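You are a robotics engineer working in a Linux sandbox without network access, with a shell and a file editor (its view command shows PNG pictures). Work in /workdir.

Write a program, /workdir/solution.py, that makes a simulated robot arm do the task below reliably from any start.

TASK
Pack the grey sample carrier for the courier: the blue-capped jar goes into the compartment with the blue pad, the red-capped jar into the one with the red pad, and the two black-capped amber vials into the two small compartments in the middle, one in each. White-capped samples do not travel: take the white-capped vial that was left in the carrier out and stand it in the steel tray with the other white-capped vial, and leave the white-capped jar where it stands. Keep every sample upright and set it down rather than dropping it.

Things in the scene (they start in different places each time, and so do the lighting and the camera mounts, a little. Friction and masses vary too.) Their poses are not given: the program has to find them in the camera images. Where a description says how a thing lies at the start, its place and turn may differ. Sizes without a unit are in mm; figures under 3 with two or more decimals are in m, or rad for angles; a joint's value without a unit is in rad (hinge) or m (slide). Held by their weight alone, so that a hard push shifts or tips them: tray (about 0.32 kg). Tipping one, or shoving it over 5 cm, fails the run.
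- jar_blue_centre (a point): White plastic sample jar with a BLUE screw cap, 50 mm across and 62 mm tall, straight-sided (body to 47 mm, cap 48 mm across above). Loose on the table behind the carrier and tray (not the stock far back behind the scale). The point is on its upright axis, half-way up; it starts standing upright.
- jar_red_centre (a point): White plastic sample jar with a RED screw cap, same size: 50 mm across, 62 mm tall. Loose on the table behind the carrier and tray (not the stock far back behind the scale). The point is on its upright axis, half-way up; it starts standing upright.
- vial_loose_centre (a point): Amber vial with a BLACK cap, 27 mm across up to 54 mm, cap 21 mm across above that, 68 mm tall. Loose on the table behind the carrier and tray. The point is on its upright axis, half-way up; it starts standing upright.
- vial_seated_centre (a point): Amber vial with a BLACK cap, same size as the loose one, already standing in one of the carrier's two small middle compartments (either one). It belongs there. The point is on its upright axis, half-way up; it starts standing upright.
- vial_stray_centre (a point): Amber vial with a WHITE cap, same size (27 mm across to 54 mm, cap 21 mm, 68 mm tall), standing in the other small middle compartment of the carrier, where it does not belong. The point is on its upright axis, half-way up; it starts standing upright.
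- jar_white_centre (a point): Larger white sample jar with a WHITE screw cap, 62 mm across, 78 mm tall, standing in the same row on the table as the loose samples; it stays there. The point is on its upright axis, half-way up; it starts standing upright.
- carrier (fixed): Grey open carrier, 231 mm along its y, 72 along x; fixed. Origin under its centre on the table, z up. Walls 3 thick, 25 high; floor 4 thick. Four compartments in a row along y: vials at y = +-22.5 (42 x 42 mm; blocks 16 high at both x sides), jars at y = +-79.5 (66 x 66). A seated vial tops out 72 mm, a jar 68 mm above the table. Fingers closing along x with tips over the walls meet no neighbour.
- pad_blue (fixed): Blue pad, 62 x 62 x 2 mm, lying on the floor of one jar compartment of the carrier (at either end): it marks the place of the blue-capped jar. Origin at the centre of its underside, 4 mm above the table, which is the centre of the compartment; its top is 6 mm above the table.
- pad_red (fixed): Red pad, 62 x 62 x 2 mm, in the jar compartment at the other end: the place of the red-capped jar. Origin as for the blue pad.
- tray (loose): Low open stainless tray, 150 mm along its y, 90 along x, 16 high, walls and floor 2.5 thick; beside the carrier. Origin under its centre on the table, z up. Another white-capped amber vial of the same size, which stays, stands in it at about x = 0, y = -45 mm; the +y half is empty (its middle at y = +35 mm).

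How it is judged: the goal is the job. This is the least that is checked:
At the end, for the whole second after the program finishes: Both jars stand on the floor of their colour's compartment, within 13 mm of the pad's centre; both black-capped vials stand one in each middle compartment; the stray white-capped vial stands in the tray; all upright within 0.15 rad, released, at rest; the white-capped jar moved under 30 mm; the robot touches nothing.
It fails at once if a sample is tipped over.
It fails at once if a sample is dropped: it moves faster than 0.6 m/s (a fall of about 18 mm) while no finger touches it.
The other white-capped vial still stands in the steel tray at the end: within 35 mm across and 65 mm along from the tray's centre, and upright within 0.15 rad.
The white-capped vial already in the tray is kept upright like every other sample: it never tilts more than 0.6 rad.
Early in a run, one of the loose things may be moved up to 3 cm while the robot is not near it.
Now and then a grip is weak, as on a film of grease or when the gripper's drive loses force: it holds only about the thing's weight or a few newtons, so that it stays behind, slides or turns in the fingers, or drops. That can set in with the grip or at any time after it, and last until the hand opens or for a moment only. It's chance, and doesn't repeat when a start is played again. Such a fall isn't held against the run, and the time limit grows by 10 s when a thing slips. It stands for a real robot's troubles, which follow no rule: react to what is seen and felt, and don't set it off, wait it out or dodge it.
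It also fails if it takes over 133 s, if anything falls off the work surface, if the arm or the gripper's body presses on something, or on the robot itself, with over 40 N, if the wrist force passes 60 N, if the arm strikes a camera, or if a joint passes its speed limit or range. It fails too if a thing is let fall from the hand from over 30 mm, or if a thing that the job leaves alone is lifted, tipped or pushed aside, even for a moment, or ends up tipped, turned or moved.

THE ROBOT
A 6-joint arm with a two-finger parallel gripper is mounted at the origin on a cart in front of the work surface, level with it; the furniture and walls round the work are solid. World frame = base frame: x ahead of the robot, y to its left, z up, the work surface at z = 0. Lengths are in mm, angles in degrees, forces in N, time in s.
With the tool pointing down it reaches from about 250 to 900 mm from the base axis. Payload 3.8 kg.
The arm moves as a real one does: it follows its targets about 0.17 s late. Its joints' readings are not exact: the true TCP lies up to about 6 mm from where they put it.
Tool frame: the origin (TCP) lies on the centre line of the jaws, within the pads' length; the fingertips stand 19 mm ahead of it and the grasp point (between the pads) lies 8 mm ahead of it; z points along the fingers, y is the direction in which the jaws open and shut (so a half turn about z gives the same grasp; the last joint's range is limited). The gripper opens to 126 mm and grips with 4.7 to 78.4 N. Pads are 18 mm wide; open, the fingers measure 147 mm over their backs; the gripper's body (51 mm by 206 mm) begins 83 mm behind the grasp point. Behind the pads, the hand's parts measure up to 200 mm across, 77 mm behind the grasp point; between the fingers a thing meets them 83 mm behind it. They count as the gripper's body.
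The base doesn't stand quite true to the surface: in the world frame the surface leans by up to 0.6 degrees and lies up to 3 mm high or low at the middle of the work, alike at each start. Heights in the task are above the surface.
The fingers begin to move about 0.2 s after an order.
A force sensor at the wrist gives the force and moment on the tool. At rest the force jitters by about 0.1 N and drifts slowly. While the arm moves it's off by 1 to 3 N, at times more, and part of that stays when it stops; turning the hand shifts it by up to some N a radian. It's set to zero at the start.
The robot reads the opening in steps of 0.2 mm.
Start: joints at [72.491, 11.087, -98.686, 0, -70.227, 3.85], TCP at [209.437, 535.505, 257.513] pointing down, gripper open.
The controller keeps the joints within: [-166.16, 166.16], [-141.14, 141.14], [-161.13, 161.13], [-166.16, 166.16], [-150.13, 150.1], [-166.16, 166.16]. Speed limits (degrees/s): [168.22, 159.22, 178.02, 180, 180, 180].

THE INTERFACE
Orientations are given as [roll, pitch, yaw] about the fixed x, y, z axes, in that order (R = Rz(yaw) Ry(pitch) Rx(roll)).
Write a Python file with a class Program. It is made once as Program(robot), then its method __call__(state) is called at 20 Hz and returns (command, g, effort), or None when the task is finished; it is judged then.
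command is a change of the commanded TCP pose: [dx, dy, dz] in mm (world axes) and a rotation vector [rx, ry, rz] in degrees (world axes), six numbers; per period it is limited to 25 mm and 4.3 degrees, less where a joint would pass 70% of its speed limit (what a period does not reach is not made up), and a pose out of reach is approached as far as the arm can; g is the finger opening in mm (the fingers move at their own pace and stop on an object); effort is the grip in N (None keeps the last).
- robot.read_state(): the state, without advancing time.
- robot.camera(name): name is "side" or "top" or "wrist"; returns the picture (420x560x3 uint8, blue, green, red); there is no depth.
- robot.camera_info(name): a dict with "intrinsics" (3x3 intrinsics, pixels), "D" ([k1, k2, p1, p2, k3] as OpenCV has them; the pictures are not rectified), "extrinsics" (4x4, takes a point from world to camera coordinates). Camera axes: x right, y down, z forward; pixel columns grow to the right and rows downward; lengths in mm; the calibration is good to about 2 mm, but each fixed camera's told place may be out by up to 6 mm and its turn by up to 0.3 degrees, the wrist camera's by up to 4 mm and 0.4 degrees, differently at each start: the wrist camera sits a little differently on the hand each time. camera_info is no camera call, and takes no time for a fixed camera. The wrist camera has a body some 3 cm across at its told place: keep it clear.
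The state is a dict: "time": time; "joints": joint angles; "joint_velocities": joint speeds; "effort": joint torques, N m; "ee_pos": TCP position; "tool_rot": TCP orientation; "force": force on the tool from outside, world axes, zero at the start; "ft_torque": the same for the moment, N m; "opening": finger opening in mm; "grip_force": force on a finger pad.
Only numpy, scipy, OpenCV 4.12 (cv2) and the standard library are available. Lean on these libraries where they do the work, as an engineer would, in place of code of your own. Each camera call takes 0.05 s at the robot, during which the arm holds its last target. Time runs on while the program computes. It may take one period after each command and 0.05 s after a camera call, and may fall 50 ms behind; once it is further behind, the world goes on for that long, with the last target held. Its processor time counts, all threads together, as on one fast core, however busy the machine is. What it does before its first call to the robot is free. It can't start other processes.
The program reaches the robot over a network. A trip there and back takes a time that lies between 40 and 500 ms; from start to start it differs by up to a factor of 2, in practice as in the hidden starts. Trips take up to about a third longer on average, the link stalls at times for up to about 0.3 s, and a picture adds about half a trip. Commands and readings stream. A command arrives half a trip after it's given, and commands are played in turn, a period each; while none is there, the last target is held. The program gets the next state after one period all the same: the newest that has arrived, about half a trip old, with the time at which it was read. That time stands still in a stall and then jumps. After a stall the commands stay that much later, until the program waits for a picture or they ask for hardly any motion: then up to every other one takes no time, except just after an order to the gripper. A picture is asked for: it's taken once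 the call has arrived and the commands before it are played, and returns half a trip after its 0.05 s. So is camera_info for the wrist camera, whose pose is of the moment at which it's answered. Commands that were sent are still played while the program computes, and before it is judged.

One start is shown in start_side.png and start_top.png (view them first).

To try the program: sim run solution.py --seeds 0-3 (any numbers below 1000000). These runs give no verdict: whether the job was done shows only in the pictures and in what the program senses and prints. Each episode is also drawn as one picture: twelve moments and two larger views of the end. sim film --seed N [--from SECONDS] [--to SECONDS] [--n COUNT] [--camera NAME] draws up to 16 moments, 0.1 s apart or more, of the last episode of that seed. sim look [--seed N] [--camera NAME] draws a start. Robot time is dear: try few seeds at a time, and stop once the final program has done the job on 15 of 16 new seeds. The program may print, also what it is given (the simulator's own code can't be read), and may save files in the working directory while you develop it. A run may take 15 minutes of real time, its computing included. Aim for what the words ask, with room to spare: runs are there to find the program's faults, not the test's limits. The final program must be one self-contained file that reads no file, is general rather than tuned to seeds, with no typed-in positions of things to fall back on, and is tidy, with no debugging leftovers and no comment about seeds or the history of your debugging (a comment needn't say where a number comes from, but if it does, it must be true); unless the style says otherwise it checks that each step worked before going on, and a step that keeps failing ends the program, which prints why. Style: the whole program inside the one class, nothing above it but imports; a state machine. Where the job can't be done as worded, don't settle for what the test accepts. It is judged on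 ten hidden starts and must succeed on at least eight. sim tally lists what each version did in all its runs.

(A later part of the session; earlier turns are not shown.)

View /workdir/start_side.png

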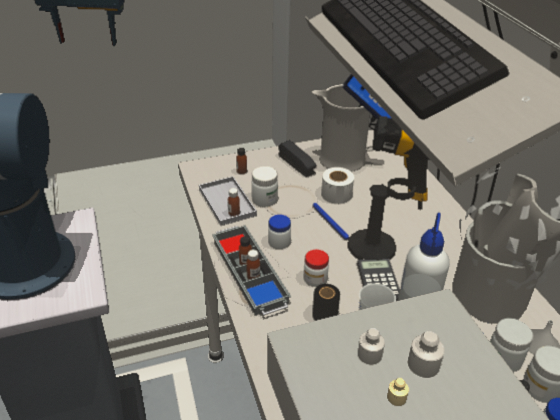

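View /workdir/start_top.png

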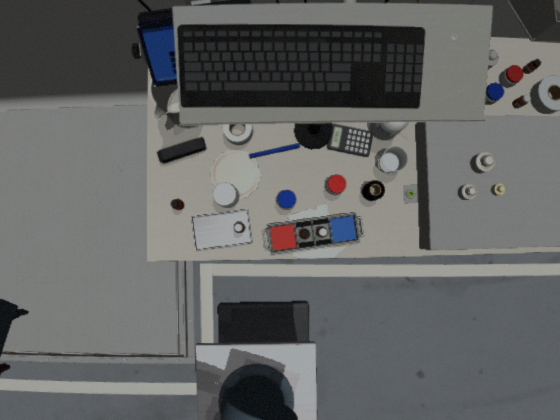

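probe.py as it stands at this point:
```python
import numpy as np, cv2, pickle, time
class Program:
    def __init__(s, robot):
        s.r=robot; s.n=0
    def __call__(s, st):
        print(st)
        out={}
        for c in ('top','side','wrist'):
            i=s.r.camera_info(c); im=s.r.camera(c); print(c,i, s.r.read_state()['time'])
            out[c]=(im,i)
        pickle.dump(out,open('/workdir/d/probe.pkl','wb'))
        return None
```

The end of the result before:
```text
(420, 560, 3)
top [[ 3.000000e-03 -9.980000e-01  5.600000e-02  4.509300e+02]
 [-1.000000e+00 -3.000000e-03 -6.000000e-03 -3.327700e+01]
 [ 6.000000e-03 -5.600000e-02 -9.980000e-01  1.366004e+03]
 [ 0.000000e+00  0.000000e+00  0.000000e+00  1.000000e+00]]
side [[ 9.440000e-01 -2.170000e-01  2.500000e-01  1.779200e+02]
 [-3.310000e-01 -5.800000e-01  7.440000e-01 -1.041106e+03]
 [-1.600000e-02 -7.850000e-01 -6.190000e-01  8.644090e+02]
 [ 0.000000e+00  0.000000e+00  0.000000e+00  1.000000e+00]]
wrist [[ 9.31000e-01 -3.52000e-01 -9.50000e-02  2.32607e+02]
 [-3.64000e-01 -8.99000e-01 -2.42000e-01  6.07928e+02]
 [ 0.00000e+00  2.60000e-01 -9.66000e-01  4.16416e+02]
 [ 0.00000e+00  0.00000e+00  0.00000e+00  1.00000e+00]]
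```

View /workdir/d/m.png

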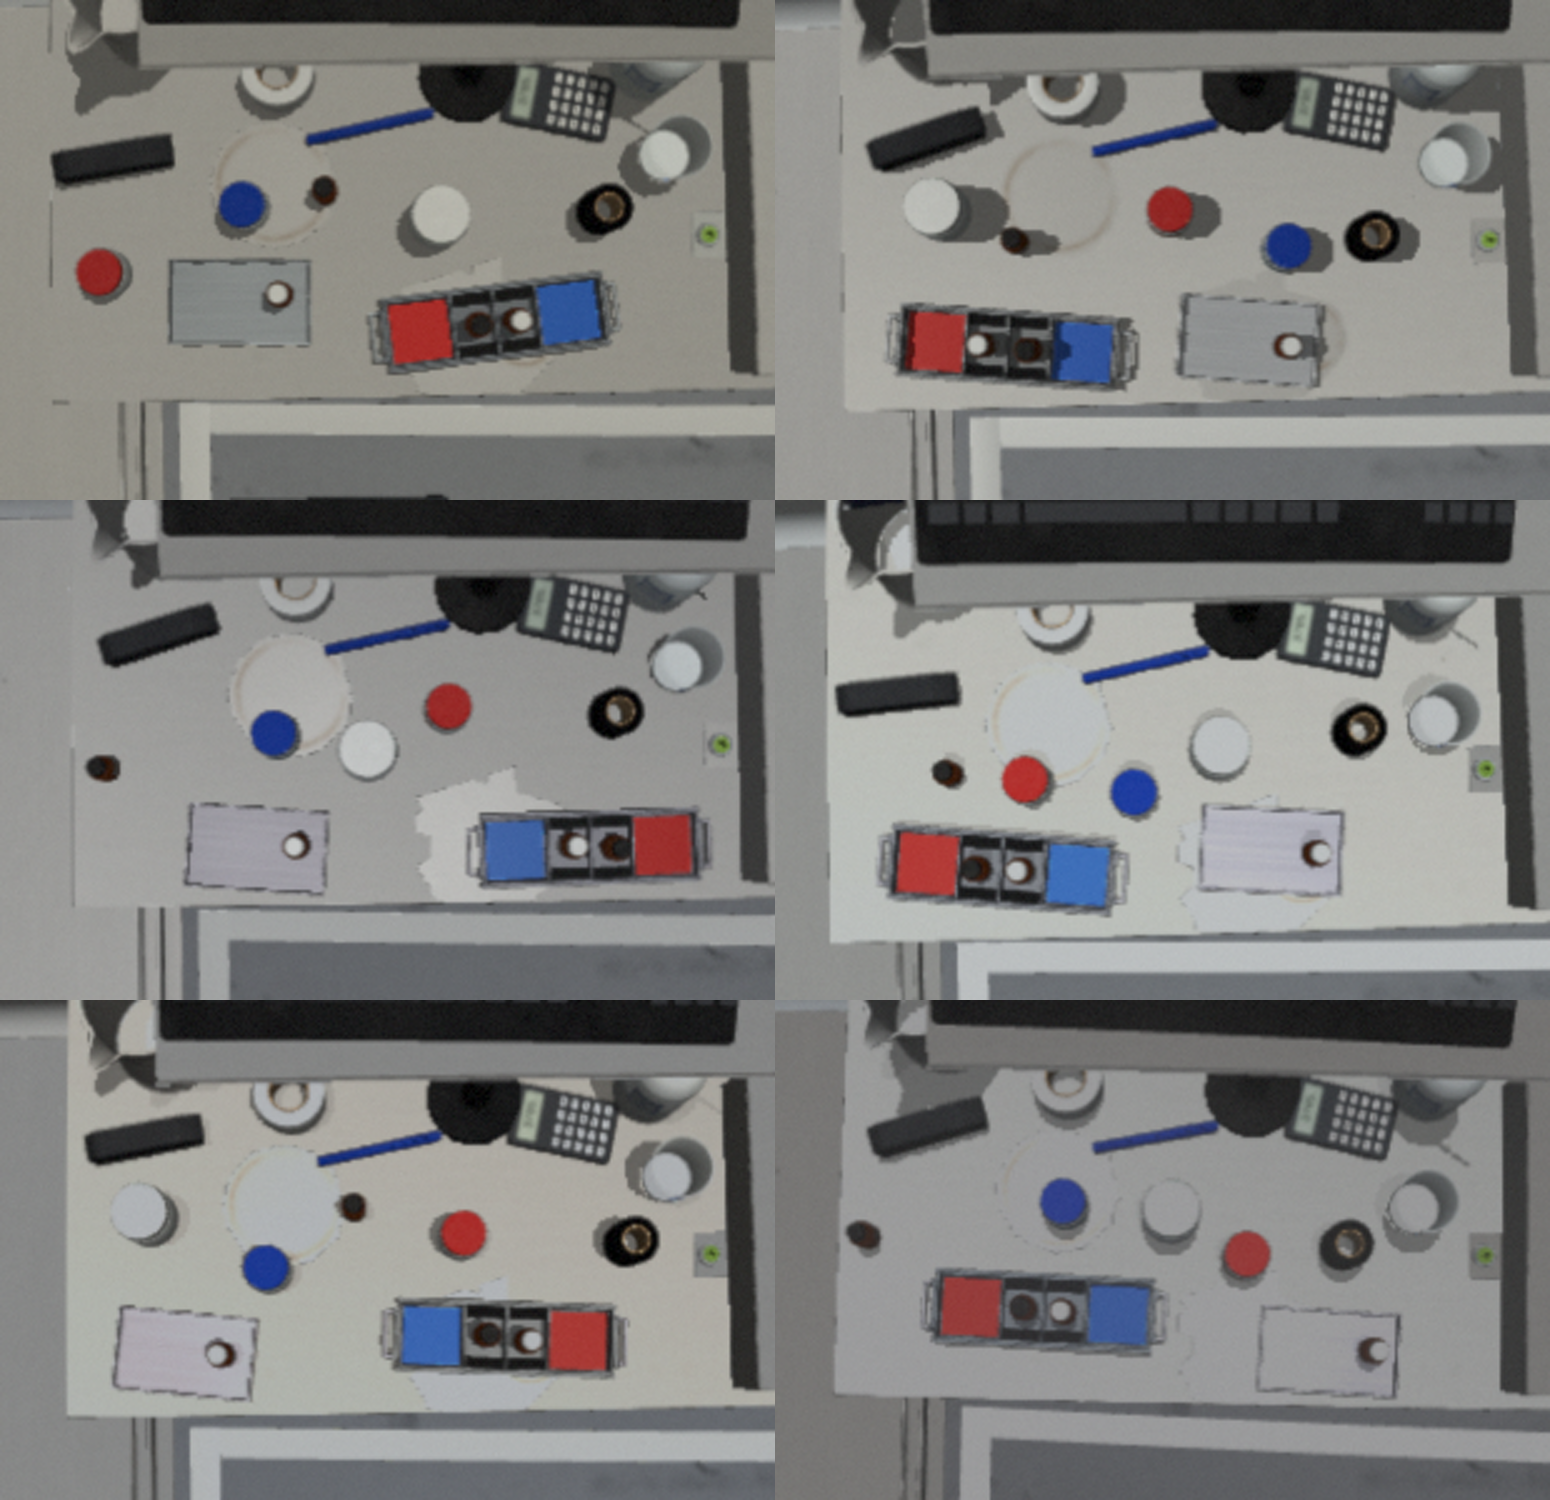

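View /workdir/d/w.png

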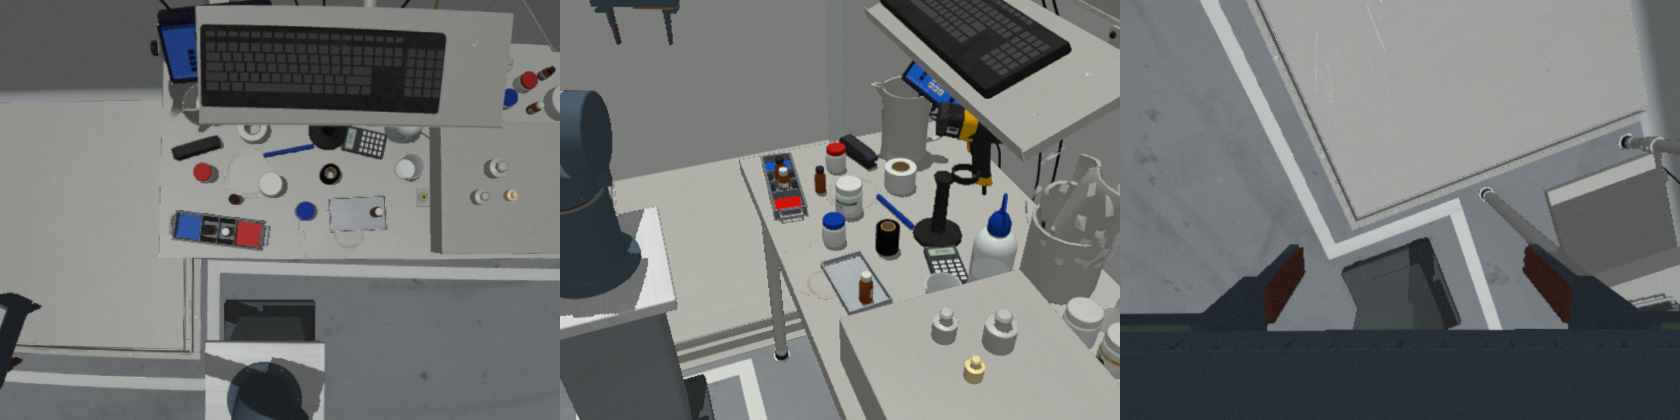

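```bash
cd /workdir; cat > g.py <<'E'
import cv2, numpy as np, pickle
o=pickle.load(open('d/probe.pkl','rb'))
def ray(c,p):
    i=o[c][1]; T=np.linalg.inv(i['extrinsics'])
    n=cv2.undistortPoints(np.array([[p]],float),i['intrinsics'],i['D'])[0,0]
    d=T[:3,:3]@[*n,1]; return T[:3,3],d/np.linalg.norm(d)
def tri(a,b):
    (p,d),(q,e)=ray('top',a),ray('side',b)
    t=np.linalg.lstsq(np.c_[d,-e],q-p,rcond=None)[0]
    return (p+t[0]*d).round(),(q+t[1]*e).round()
def at(c,p,z):
    a,d=ray(c,p); return (a+d*(z-a[2])/d[2]).round()
print('shelf L',tri((197,121),(864-560,11)))
print('shelf R',tri((508,127),(1031-560,159)))
print('scale',tri((442,252),(839-560,318)))
print('spool',tri((331,173),(888-560,226)))
print('cup',tri((406,169),(943-560,284)))
print('tape',tri((252,129),(900-560,166)))
print('post base',at('side',(938-560,235),10))
for z in (100,150,200): print('post',at('side',(942-560,177),z), at('side',(965-560,172),z))
print('table',at('top',(160,255),0),at('top',(430,257),0))
cv2.imwrite('d/s.png',cv2.resize(o['side'][0][40:340,160:560],None,fx=3.5,fy=3.5,interpolation=cv2.INTER_CUBIC))
E
python3 g.py; for s in 7 8 9 10 11 12 13 14 15 16 17 18; do sim look --seed $s --camera top >/dev/null; done
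python3 -c "
import cv2,numpy as np
c=[cv2.resize(cv2.imread(f'pics/look_{s}.png')[110:280,130:440],None,fx=1.8,fy=1.8,interpolation=cv2.INTER_CUBIC) for s in range(7,19)]
cv2.imwrite('d/m.png',np.vstack([np.hstack(c[i:i+3]) for i in (0,3,6,9)]))"
```

View /workdir/d/s.png

View /workdir/d/m.png

```text
shelf L (array([658., 122., 401.]), array([648., 125., 399.]))
shelf R (array([ 651., -481.,  406.]), array([ 649., -480.,  405.]))
scale (array([ 398., -431.,  133.]), array([ 391., -429.,  133.]))
spool (array([ 597., -168.,   59.]), array([ 592., -166.,   59.]))
cup (array([ 608., -360.,   67.]), array([ 615., -363.,   69.]))
tape (array([711.,  35.,  52.]), array([710.,  35.,  52.]))
post base [ 705. -179.   10.]
post [ 746. -100.  100.] [ 801. -100.  100.]
post [ 709. -161.  150.] [ 761. -162.  150.]
post [ 672. -223.  200.] [ 720. -224.  200.]
table [383. 281.   0.] [ 379. -441.    0.]
```

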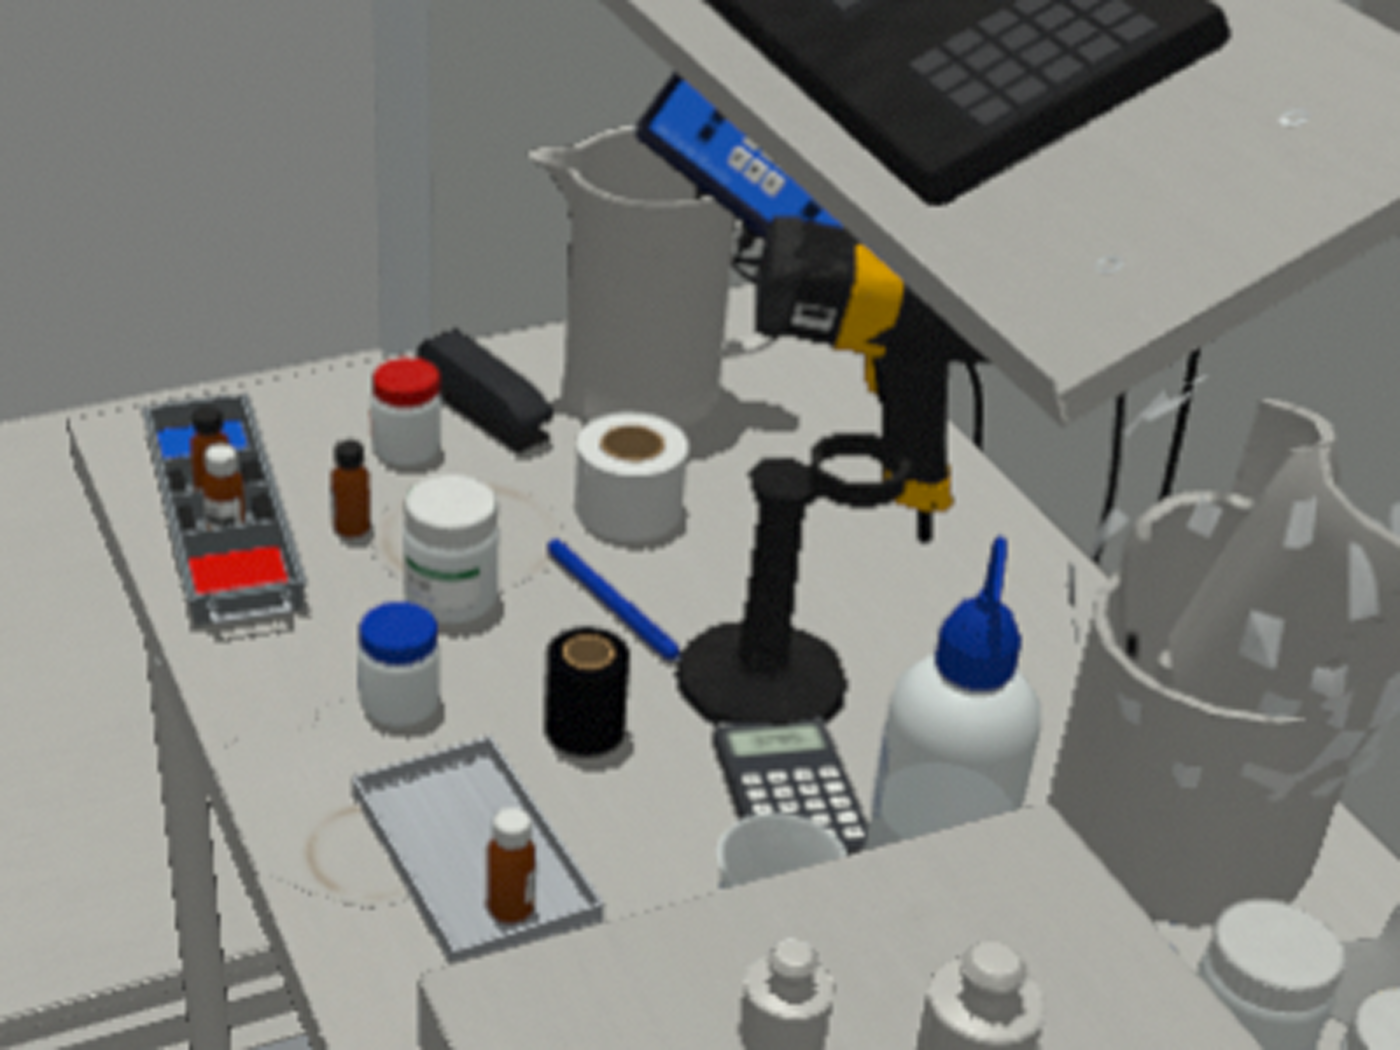

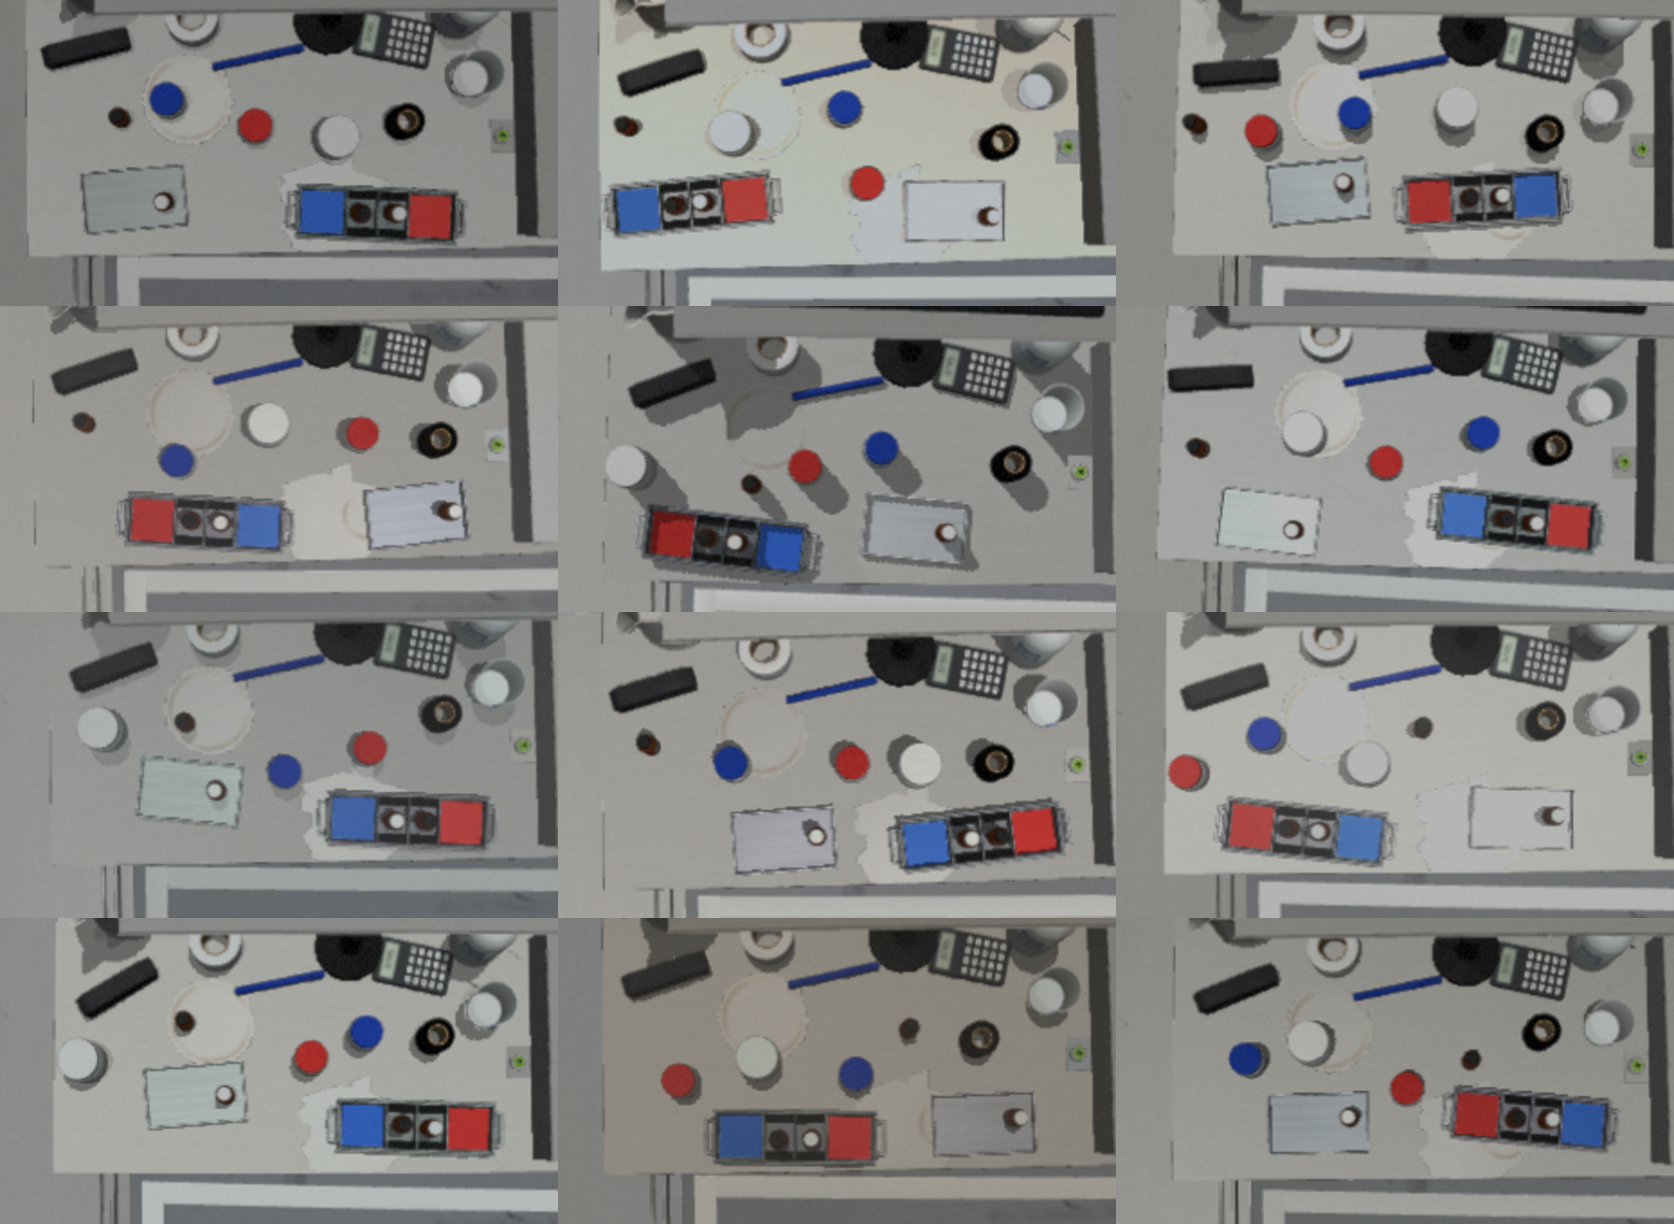

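```bash
cd /workdir; cat > probe.py <<'E'
import numpy as np, cv2, pickle, time
from scipy.spatial.transform import Rotation as Ro
class Program:
    def __init__(s, robot):
        s.r=robot; s.gen=s.run(); s.g=126; s.log=[]; s.shots=[]
    def __call__(s, st):
        s.st=st
        c=next(s.gen,None)
        if c is None:
            pickle.dump((s.log,s.shots),open('/workdir/d/probe2.pkl','wb')); return None
        s.log.append((st,s.p.copy(),s.R.as_rotvec()))
        return c,s.g,20
    def move(s,p,yaw,tilt=0):
        R=Ro.from_euler('y',-tilt,degrees=True)*Ro.from_euler('xyz',[180,0,yaw],degrees=True)
        d=np.array(p,float)-s.p; w=(R*s.R.inv()).as_rotvec(degrees=True)
        n=int(max(np.linalg.norm(d)/9,np.linalg.norm(w)/2.2,8))
        u=np.diff(0.5-0.5*np.cos(np.linspace(0,np.pi,n+1)))
        for k in u:
            s.p=s.p+d*k; s.R=Ro.from_rotvec(w*k,degrees=True)*s.R
            yield np.r_[d*k,w*k]
        for k in range(16): yield np.zeros(6)
    def shot(s,cams=('wrist','side')):
        o={c:(s.r.camera(c),s.r.camera_info(c)) for c in cams}
        o['st']=s.r.read_state(); s.shots.append(o)
        st=o['st']; T=np.eye(4); T[:3,:3]=Ro.from_euler('xyz',st['tool_rot'],degrees=True).as_matrix(); T[:3,3]=st['ee_pos']
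        X=np.linalg.inv(T)@np.linalg.inv(o['wrist'][1]['extrinsics'])
        print(round(st['time'],2),s.p.round(1),(st['ee_pos']-s.p).round(2),st['tool_rot'].round(2),X[:3,3].round(2),Ro.from_matrix(X[:3,:3]).as_euler('xyz',degrees=True).round(2),st['force'].round(2),st['opening'])
    def run(s):
        s.p=s.st['ee_pos'].copy(); s.R=Ro.from_euler('xyz',s.st['tool_rot'],degrees=True)
        s.shot(('wrist','top','side'))
        yield from s.move([440,150,170],90); s.shot(('wrist','top','side'))
        s.g=50
        yield from s.move([440,150,110],90); s.shot()
        s.g=0
        yield from s.move([500,150,130],0); s.shot(('wrist','top','side'))
        s.g=80
        yield from s.move([440,150,130],-90); s.shot()
        yield from s.move([520,-50,130],-90); s.shot(('wrist','top','side'))
        yield from s.move([520,-50,130],0,15); s.shot()
        yield from s.move([460,-200,130],90); s.shot()
E
sim run probe.py --seeds 0; python3 -c "
import cv2,numpy as np,pickle
l,s=pickle.load(open('d/probe2.pkl','rb'))
c=[o['wrist'][0] for o in s[1:]]+[s[3]['top'][0],s[5]['top'][0]]
cv2.imwrite('d/m.png',np.vstack([np.hstack(c[i:i+3]) for i in (0,3,6)]))
c=[o['side'][0] for o in s[2:]]
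cv2.imwrite('d/s.png',np.vstack([np.hstack(c[i:i+3]) for i in (0,3)]))"
```

View /workdir/d/m.png

View /workdir/d/s.png

```text
seed 0: ran (24.53 s)
  peaks (forces smoothed over 0.04 s; joint_speed as a share of its limit): {'wrist_N': 1.61, 'joint_speed': 0.45}
  printed:
    0.72 [209.2 534.8 256.4] [-0.01 -0.   -0.02] [1.800e+02 1.200e-01 6.864e+01] [  76.29   -4.82 -160.17] [-14.93  -0.    89.99] [0.02 0.08 0.09] 126.08
    4.84 [440. 150. 170.] [0.29 0.44 1.1 ] [-1.7999e+02 -1.2000e-01  8.9970e+01] [  76.31   -4.84 -160.15] [-14.93  -0.    89.99] [-1.31  0.3  -0.23] 125.92
    6.61 [440. 150. 110.] [0.18 0.72 1.02] [-1.7997e+02 -1.6000e-01  8.9940e+01] [  76.31   -4.79 -160.2 ] [-14.92   0.    90.  ] [-0.82  0.41 -0.38] 49.92000000000001
    10.24 [500. 150. 130.] [0.25 0.69 1.08] [-1.7999e+02 -1.2000e-01 -0.0000e+00] [  76.28   -4.84 -160.16] [-1.493e+01 -1.000e-02  9.000e+01] [ 2.11 -2.54  0.23] 0.4800000000000001
    13.62 [440. 150. 130.] [0.26 0.67 1.1 ] [-1.8e+02 -1.3e-01 -9.0e+01] [  76.29   -4.82 -160.17] [-14.93  -0.    89.99] [ 0.24 -5.51  0.1 ] 80.0
    16.37 [520. -50. 130.] [0.24 0.69 1.09] [-1.8e+02 -1.2e-01 -9.0e+01] [  76.29   -4.8  -160.16] [-1.493e+01 -1.000e-02  8.999e+01] [-0.11 -5.59  0.05] 80.0
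    19.77 [520. -50. 130.] [0.25 0.69 1.09] [-180.    -15.12    0.  ] [  76.3    -4.81 -160.17] [-14.93   0.    89.99] [ 2.2  -2.31  0.5 ] 80.0
    23.18 [ 460. -200.  130.] [0.26 0.73 1.07] [-1.8e+02 -1.2e-01  9.0e+01] [  76.3    -4.83 -160.17] [-14.92   0.    90.  ] [-1.3   0.31 -0.01] 80.0
seed 0 drawn, picture: /workdir/pics/film_2_0.png
1 run
```

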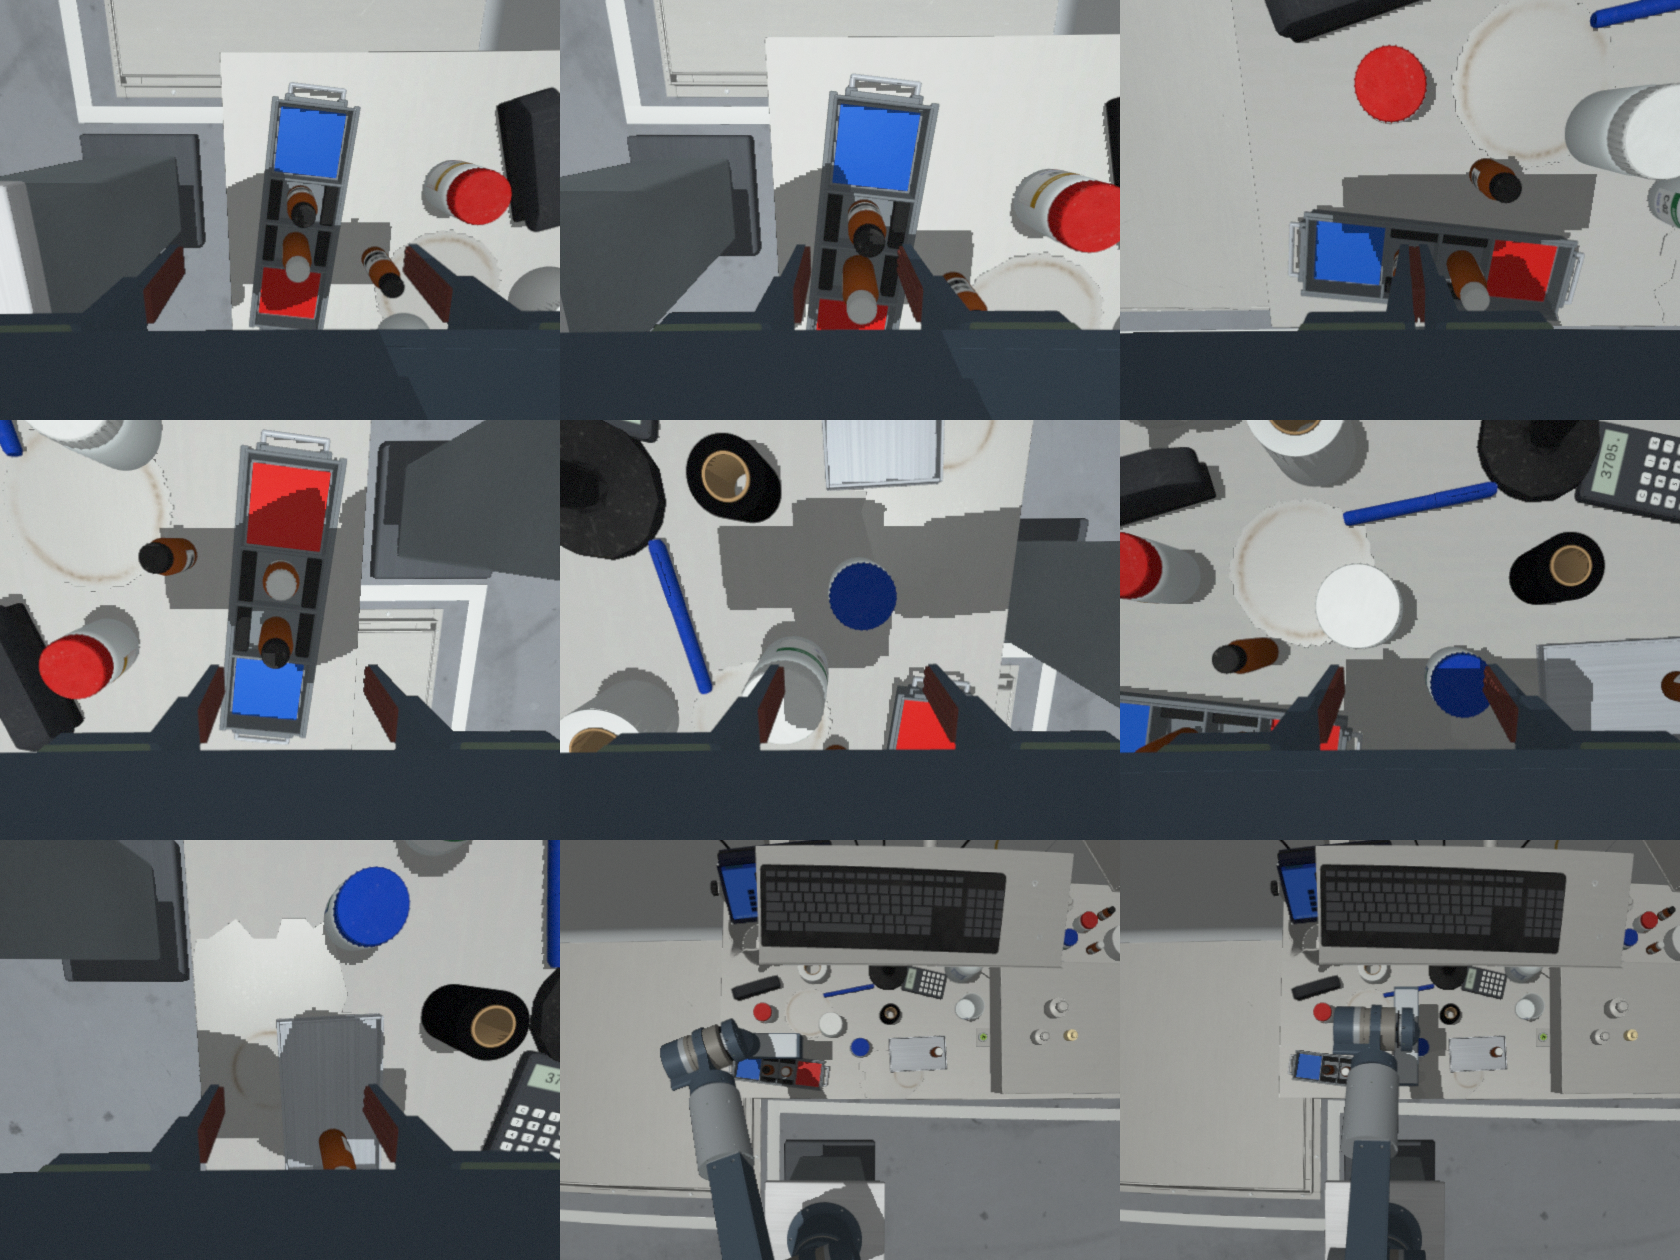

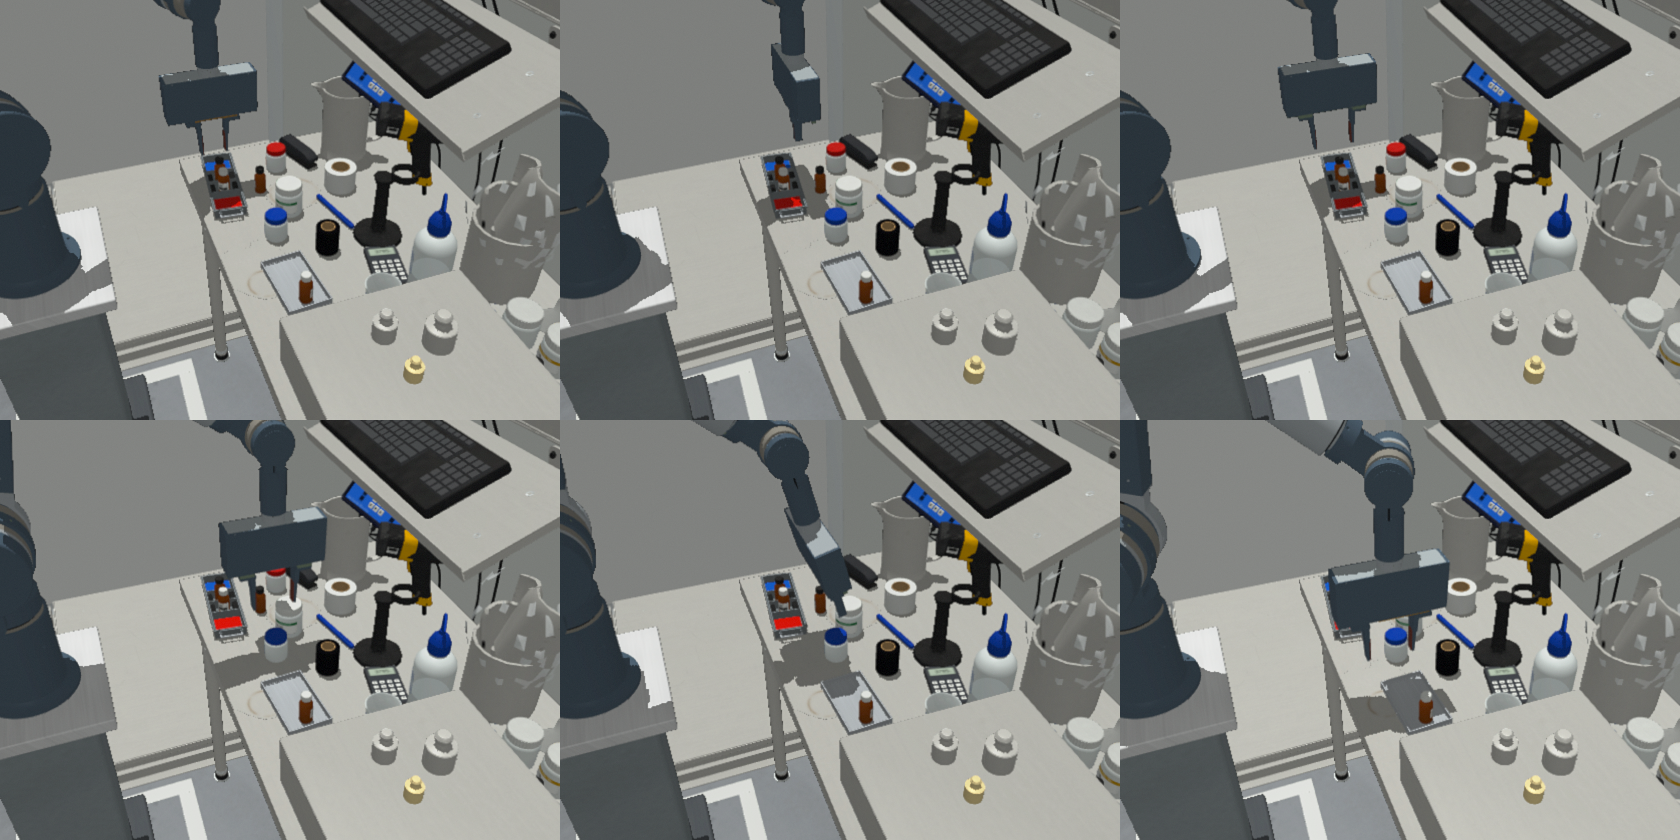

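```bash
cd /workdir; cat > g2.py <<'E'
import cv2, numpy as np, pickle
from scipy.optimize import least_squares
from scipy.spatial.transform import Rotation as Ro
l,S=pickle.load(open('d/probe2.pkl','rb'))
def rays(i,p):
    T=np.linalg.inv(i['extrinsics'])
    n=cv2.undistortPoints(np.array(p,float).reshape(-1,1,2),i['intrinsics'],i['D'])[:,0]
    return T[:3,3],np.c_[n,np.ones(len(n))]@T[:3,:3].T
def proj(i,P):
    E=i['extrinsics']; return cv2.projectPoints(np.array(P,float),cv2.Rodrigues(E[:3,:3])[0],E[:3,3],i['intrinsics'],i['D'])[0][:,0]
# kinematics
Q=np.radians([s['joints'] for s,_,_ in l]); P=np.array([s['ee_pos'] for s,_,_ in l]); Z=Ro.from_euler('xyz',[s['tool_rot'] for s,_,_ in l],degrees=True).as_matrix()[:,:,2]
def f(x):
    W=P-Z*x[0]; r=np.hypot(W[:,0],W[:,1]); a=-Q[:,1]; b=a+Q[:,2]
    return np.r_[r-(x[1]-x[2]*np.sin(a)-x[3]*np.sin(b)+x[5]*np.cos(b)),W[:,2]-(x[4]+x[2]*np.cos(a)+x[3]*np.cos(b)+x[5]*np.sin(b))]
r=least_squares(f,[370,0,400,400,300,0]); print(r.x.round(1),np.abs(r.fun).max())
im=[]
for k in (5,7):
  for c in ('side','top'):
    if c not in S[k]: continue
    I,i=S[k][c]; I=cv2.resize(I,None,fx=4,fy=4,interpolation=cv2.INTER_CUBIC); p=S[k]['st']['ee_pos']
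    for h in (0,77,100,200,300,r.x[0]):
        for dx in (0,50,100):
            u=proj(i,[p+[dx,0,h]])[0]*4+1.5; cv2.circle(I,tuple(u.astype(int)),3,(0,255,255),-1)
    u=(proj(i,[p+[0,0,200]])[0]*4).astype(int); y0=max(0,u[1]-400)
    im.append(I[y0:y0+800,u[0]-280:u[0]+280])
cv2.imwrite('d/m.png',np.hstack(im))
for k,o in enumerate(S[1:],1):
    I,i=o['wrist']; F=I.astype(float)+8
    for nm,ch in (('blue',0),('red',2)):
        m=(F[...,ch]/F.sum(2)>0.53)&(I[...,ch]>70)
        m=cv2.morphologyEx(m.astype('u1'),cv2.MORPH_OPEN,np.ones((5,5)))
        for c in cv2.findContours(m,cv2.RETR_EXTERNAL,cv2.CHAIN_APPROX_NONE)[0]:
            if cv2.contourArea(c)<1500: continue
            a,d=rays(i,c[:,0])
            at=lambda z:(a+d*((z-a[2])/d[:,2:]))[:,:2]
            rc=cv2.minAreaRect(at(6).astype('f4')); 
            A,B=at(62),at(47)
            def g(x):
                t=np.clip(((x[:2]-A)*(B-A)).sum(1)/((B-A)**2).sum(1),0,1)[:,None]
                return np.linalg.norm(A+t*(B-A)-x[:2],axis=1)-x[2]
            q=least_squares(g,[*A.mean(0),24],loss='soft_l1',f_scale=.5)
            if np.std(q.fun)<1: print(k,nm,'cap',q.x.round(1),a.round())
            else: print(k,nm,'   pad',np.round(rc[0],1),np.round(rc[1],1),round(rc[2],1),a.round())
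print(np.diff([s['time'] for s,_,_ in l]).round(2)[:120])
E
python3 g2.py
```

View /workdir/d/m.png

```text
[327.5   1.2 459.4 515.5 307.7  -0.8] 4.859045991059588
1 blue    pad [461.1 203.2] [61.2 61.1] 83.4 [436. 226. 331.]
1 red    pad [442.3  42. ] [54.3 61.7] 83.2 [436. 226. 331.]
1 red cap [602.2 161.8  22.2] [436. 226. 331.]
2 blue    pad [461.  203.5] [61.3 61.2] 83.5 [436. 227. 271.]
2 red    pad [635.2 145.7] [56.  62.9] 11.7 [436. 227. 271.]
3 blue    pad [455.3 205.5] [61.  56.9] 83.9 [576. 156. 291.]
3 red    pad [437.7  45.8] [56.9 56.9] 83.6 [576. 156. 291.]
3 red cap [597.3 163.6  22.9] [576. 156. 291.]
4 blue    pad [459.8 212.2] [56.3 61.2] 83.9 [445.  75. 291.]
4 red cap [601.3 169.3  22.7] [445.  75. 291.]
4 red    pad [441.2  51.4] [61.6 61.5] 83.4 [445.  75. 291.]
5 blue cap [510.9 -84.9  22.5] [ 525. -125.  291.]
5 blue    pad [666.9 -54.3] [ 13.7 140.8] 11.4 [ 525. -125.  291.]
5 red    pad [443.6  49.7] [56.2 51.9] 0.2 [ 525. -125.  291.]
6 blue    pad [499.4 -95.4] [56.6 48.6] 4.3 [552. -44. 306.]
6 blue    pad [663.7 -60.3] [ 12.6 139.7] 11.4 [552. -44. 306.]
6 red    pad [607.2 190.1] [35.  57.1] 89.9 [552. -44. 306.]
7 blue cap [513.5 -91.7  22.5] [ 455. -123.  291.]
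[0.82 0.04 0.05 0.04 0.05 0.05 0.06 0.06 0.04 0.06 0.05 0.05 0.03 0.06
 0.06 0.05 0.04 0.06 0.05 0.05 0.03 0.07 0.05 0.04 0.05 0.06 0.05 0.05
 0.05 0.04 0.06 0.04 0.05 0.06 0.05 0.04 0.06 0.05 0.05 0.05 0.05 0.03
 0.06 0.05 0.06 0.05 0.05 0.05 0.05 0.03 0.07 0.04 0.06 0.04 0.06 0.04
 0.06 0.04 0.06 0.05 0.04 0.06 0.05 0.04 0.05 0.06 0.83 0.05 0.05 0.05
 0.04 0.05 0.05 0.06 0.04 0.06 0.05 0.05 0.04 0.06 0.05 0.05 0.05 0.04
 0.05 0.06 0.05 0.05 0.05 0.05 0.6  0.05 0.06 0.05 0.03 0.07 0.04 0.05
 0.06 0.05 0.05 0.04 0.04 0.07 0.05 0.04 0.05 0.06 0.05 0.05 0.05 0.04
 0.05 0.06 0.04 0.04 0.07 0.05 0.03 0.07]
```

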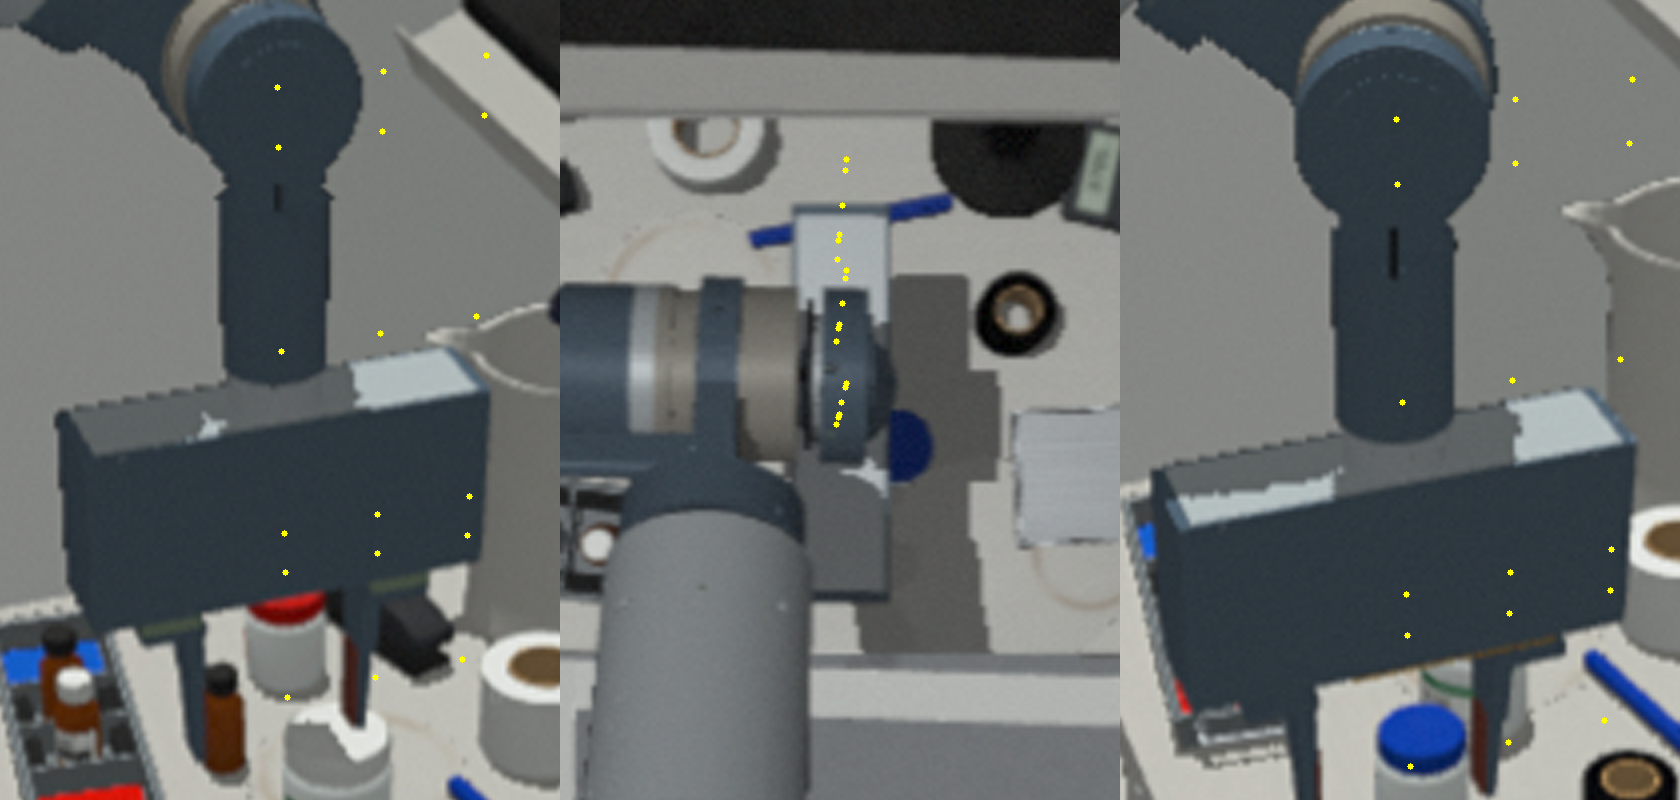

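```bash
cd /workdir; python3 -c "
import cv2,numpy as np,pickle
l,s=pickle.load(open('d/probe2.pkl','rb'))
z=lambda k,x,y:cv2.resize(s[k]['wrist'][0][y:y+130,x:x+130],None,fx=4,fy=4,interpolation=cv2.INTER_CUBIC)
c=[z(2,240,190),z(4,215,125),z(4,110,70),z(5,240,110),z(7,305,20),z(6,60,170)]
cv2.imwrite('d/m.png',np.vstack([np.hstack(c[i:i+3]) for i in (0,3)]))
P=np.array([a['ee_pos'] for a,_,_ in l]);C=np.array([a for _,a,_ in l]);F=np.array([a['force'] for a,_,_ in l]);O=[a['opening'] for a,_,_ in l]
for i in range(50,100): print(i,(P[i]-C[i]).round(2),F[i].round(2),round(O[i],1),np.abs(l[i][0]['joint_velocities']).max().round(2))
"
```

View /workdir/d/m.png

```text
50 [-10.21  14.43   7.4 ] [-0.8  -0.45  0.32] 125.9 18.13
51 [-7.64  8.55  5.52] [-0.58 -1.16 -0.11] 125.9 14.44
52 [-6.46  5.55  4.23] [-1.31 -0.97 -0.3 ] 125.9 12.0
53 [-5.03  2.43  2.61] [-1.83 -0.36 -0.1 ] 125.9 8.49
54 [-3.92  1.07  1.85] [-1.47  0.1   0.1 ] 125.9 6.12
55 [-2.38  0.15  1.37] [-1.28  0.33 -0.46] 125.9 3.59
56 [-1.51 -0.03  1.27] [-1.22 -0.14 -0.24] 125.9 2.41
57 [-0.69  0.04  1.27] [-1.45  0.11 -0.56] 125.9 1.32
58 [-0.35  0.17  1.28] [-1.32 -0.05 -0.49] 125.9 0.88
59 [-0.11  0.27  1.27] [-1.45  0.32 -0.43] 125.9 0.42
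60 [-0.01  0.3   1.23] [-1.39  0.15 -0.35] 125.9 0.3
61 [-0.06  0.55  1.18] [-1.42  0.08 -0.71] 125.9 2.07
62 [-0.16  0.79  1.1 ] [-1.37 -0.04 -0.38] 125.9 0.19
63 [-0.08  0.84  1.1 ] [-1.38  0.07 -0.47] 125.9 0.15
64 [-0.04  0.87  1.1 ] [-1.26 -0.07 -0.16] 125.9 0.13
65 [0.   0.92 1.11] [-1.28  0.28 -0.26] 125.9 0.1
66 [0.04 0.94 3.38] [-1.43  0.23  0.17] 125.9 0.11
67 [0.29 0.42 9.88] [-1.24  0.19 -0.5 ] 125.9 0.07
68 [ 0.29  0.45 19.61] [-1.23  0.2  -0.44] 125.9 0.06
69 [ 0.28  0.44 31.08] [-1.42  0.16 -0.24] 125.9 0.06
70 [ 0.38  0.49 42.53] [-1.7  -0.2  -0.26] 125.9 1.88
71 [ 0.98  0.76 52.01] [-1.65  0.05 -0.23] 125.9 4.19
72 [ 2.39  1.33 57.53] [-2.67 -0.64 -0.6 ] 125.9 8.86
73 [ 4.74  2.35 57.29] [-1.36 -0.98  1.67] 123.4 15.78
74 [ 6.57  3.16 50.32] [-0.83 -1.33  1.77] 113.8 21.17
75 [ 6.67  3.2  42.85] [-0.32 -0.32  0.5 ] 105.1 23.23
76 [ 5.73  2.77 30.72] [-0.83  0.26  0.82] 92.5 22.93
77 [ 4.45  2.2  20.65] [-1.89  0.74 -2.24] 81.3 18.98
78 [ 3.11  1.62 12.48] [-1.6   0.02 -0.9 ] 70.1 13.29
79 [2.18 1.21 7.68] [-1.35 -0.48 -0.83] 60.8 8.96
80 [1.47 0.9  3.92] [-1.3   0.17 -0.24] 53.1 5.02
81 [1.46 0.89 2.74] [-1.6  -0.07 -0.52] 51.0 3.01
82 [1.68 0.99 2.46] [-1.47  0.34  0.31] 50.4 1.8
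83 [1.78 1.03 2.28] [-1.34  0.18 -0.07] 50.1 0.96
84 [1.72 1.01 2.14] [-0.89  0.04  0.13] 50.1 0.63
85 [1.55 0.93 1.95] [-1.04 -0.25  0.23] 50.1 0.66
86 [1.22 0.8  1.69] [-1.14  0.13 -0.21] 50.1 0.58
87 [1.02 0.7  1.54] [-1.15 -0.07  0.08] 50.1 0.44
88 [0.84 0.61 1.41] [-0.84 -0.01 -0.11] 50.1 0.27
89 [0.7  0.56 1.3 ] [-0.74  0.2   0.11] 50.1 0.11
90 [0.53 0.52 1.23] [-1.2   0.04  0.01] 49.9 0.16
91 [-0.21  0.72  0.88] [-1.02  0.17 -0.3 ] 49.9 0.06
92 [-0.67  0.72  0.74] [-0.96  0.26 -0.14] 49.9 0.06
93 [-1.29  0.74  0.53] [-0.97  0.23  0.05] 49.9 0.06
94 [-2.12  0.74  0.25] [-0.81  0.04 -0.2 ] 49.9 0.05
95 [-3.11  0.73 -0.08] [-1.07  0.36 -0.19] 49.9 0.05
96 [-4.26  0.73 -0.47] [-1.28  0.41  0.08] 49.9 5.99
97 [-5.56  0.74 -0.9 ] [-1.23  0.22  0.32] 47.4 8.99
98 [-7.03  0.73 -1.39] [-1.21  0.44 -0.02] 39.4 13.24
99 [-8.6   0.74 -1.9 ] [-1.24  0.09  0.09] 27.4 18.32
```

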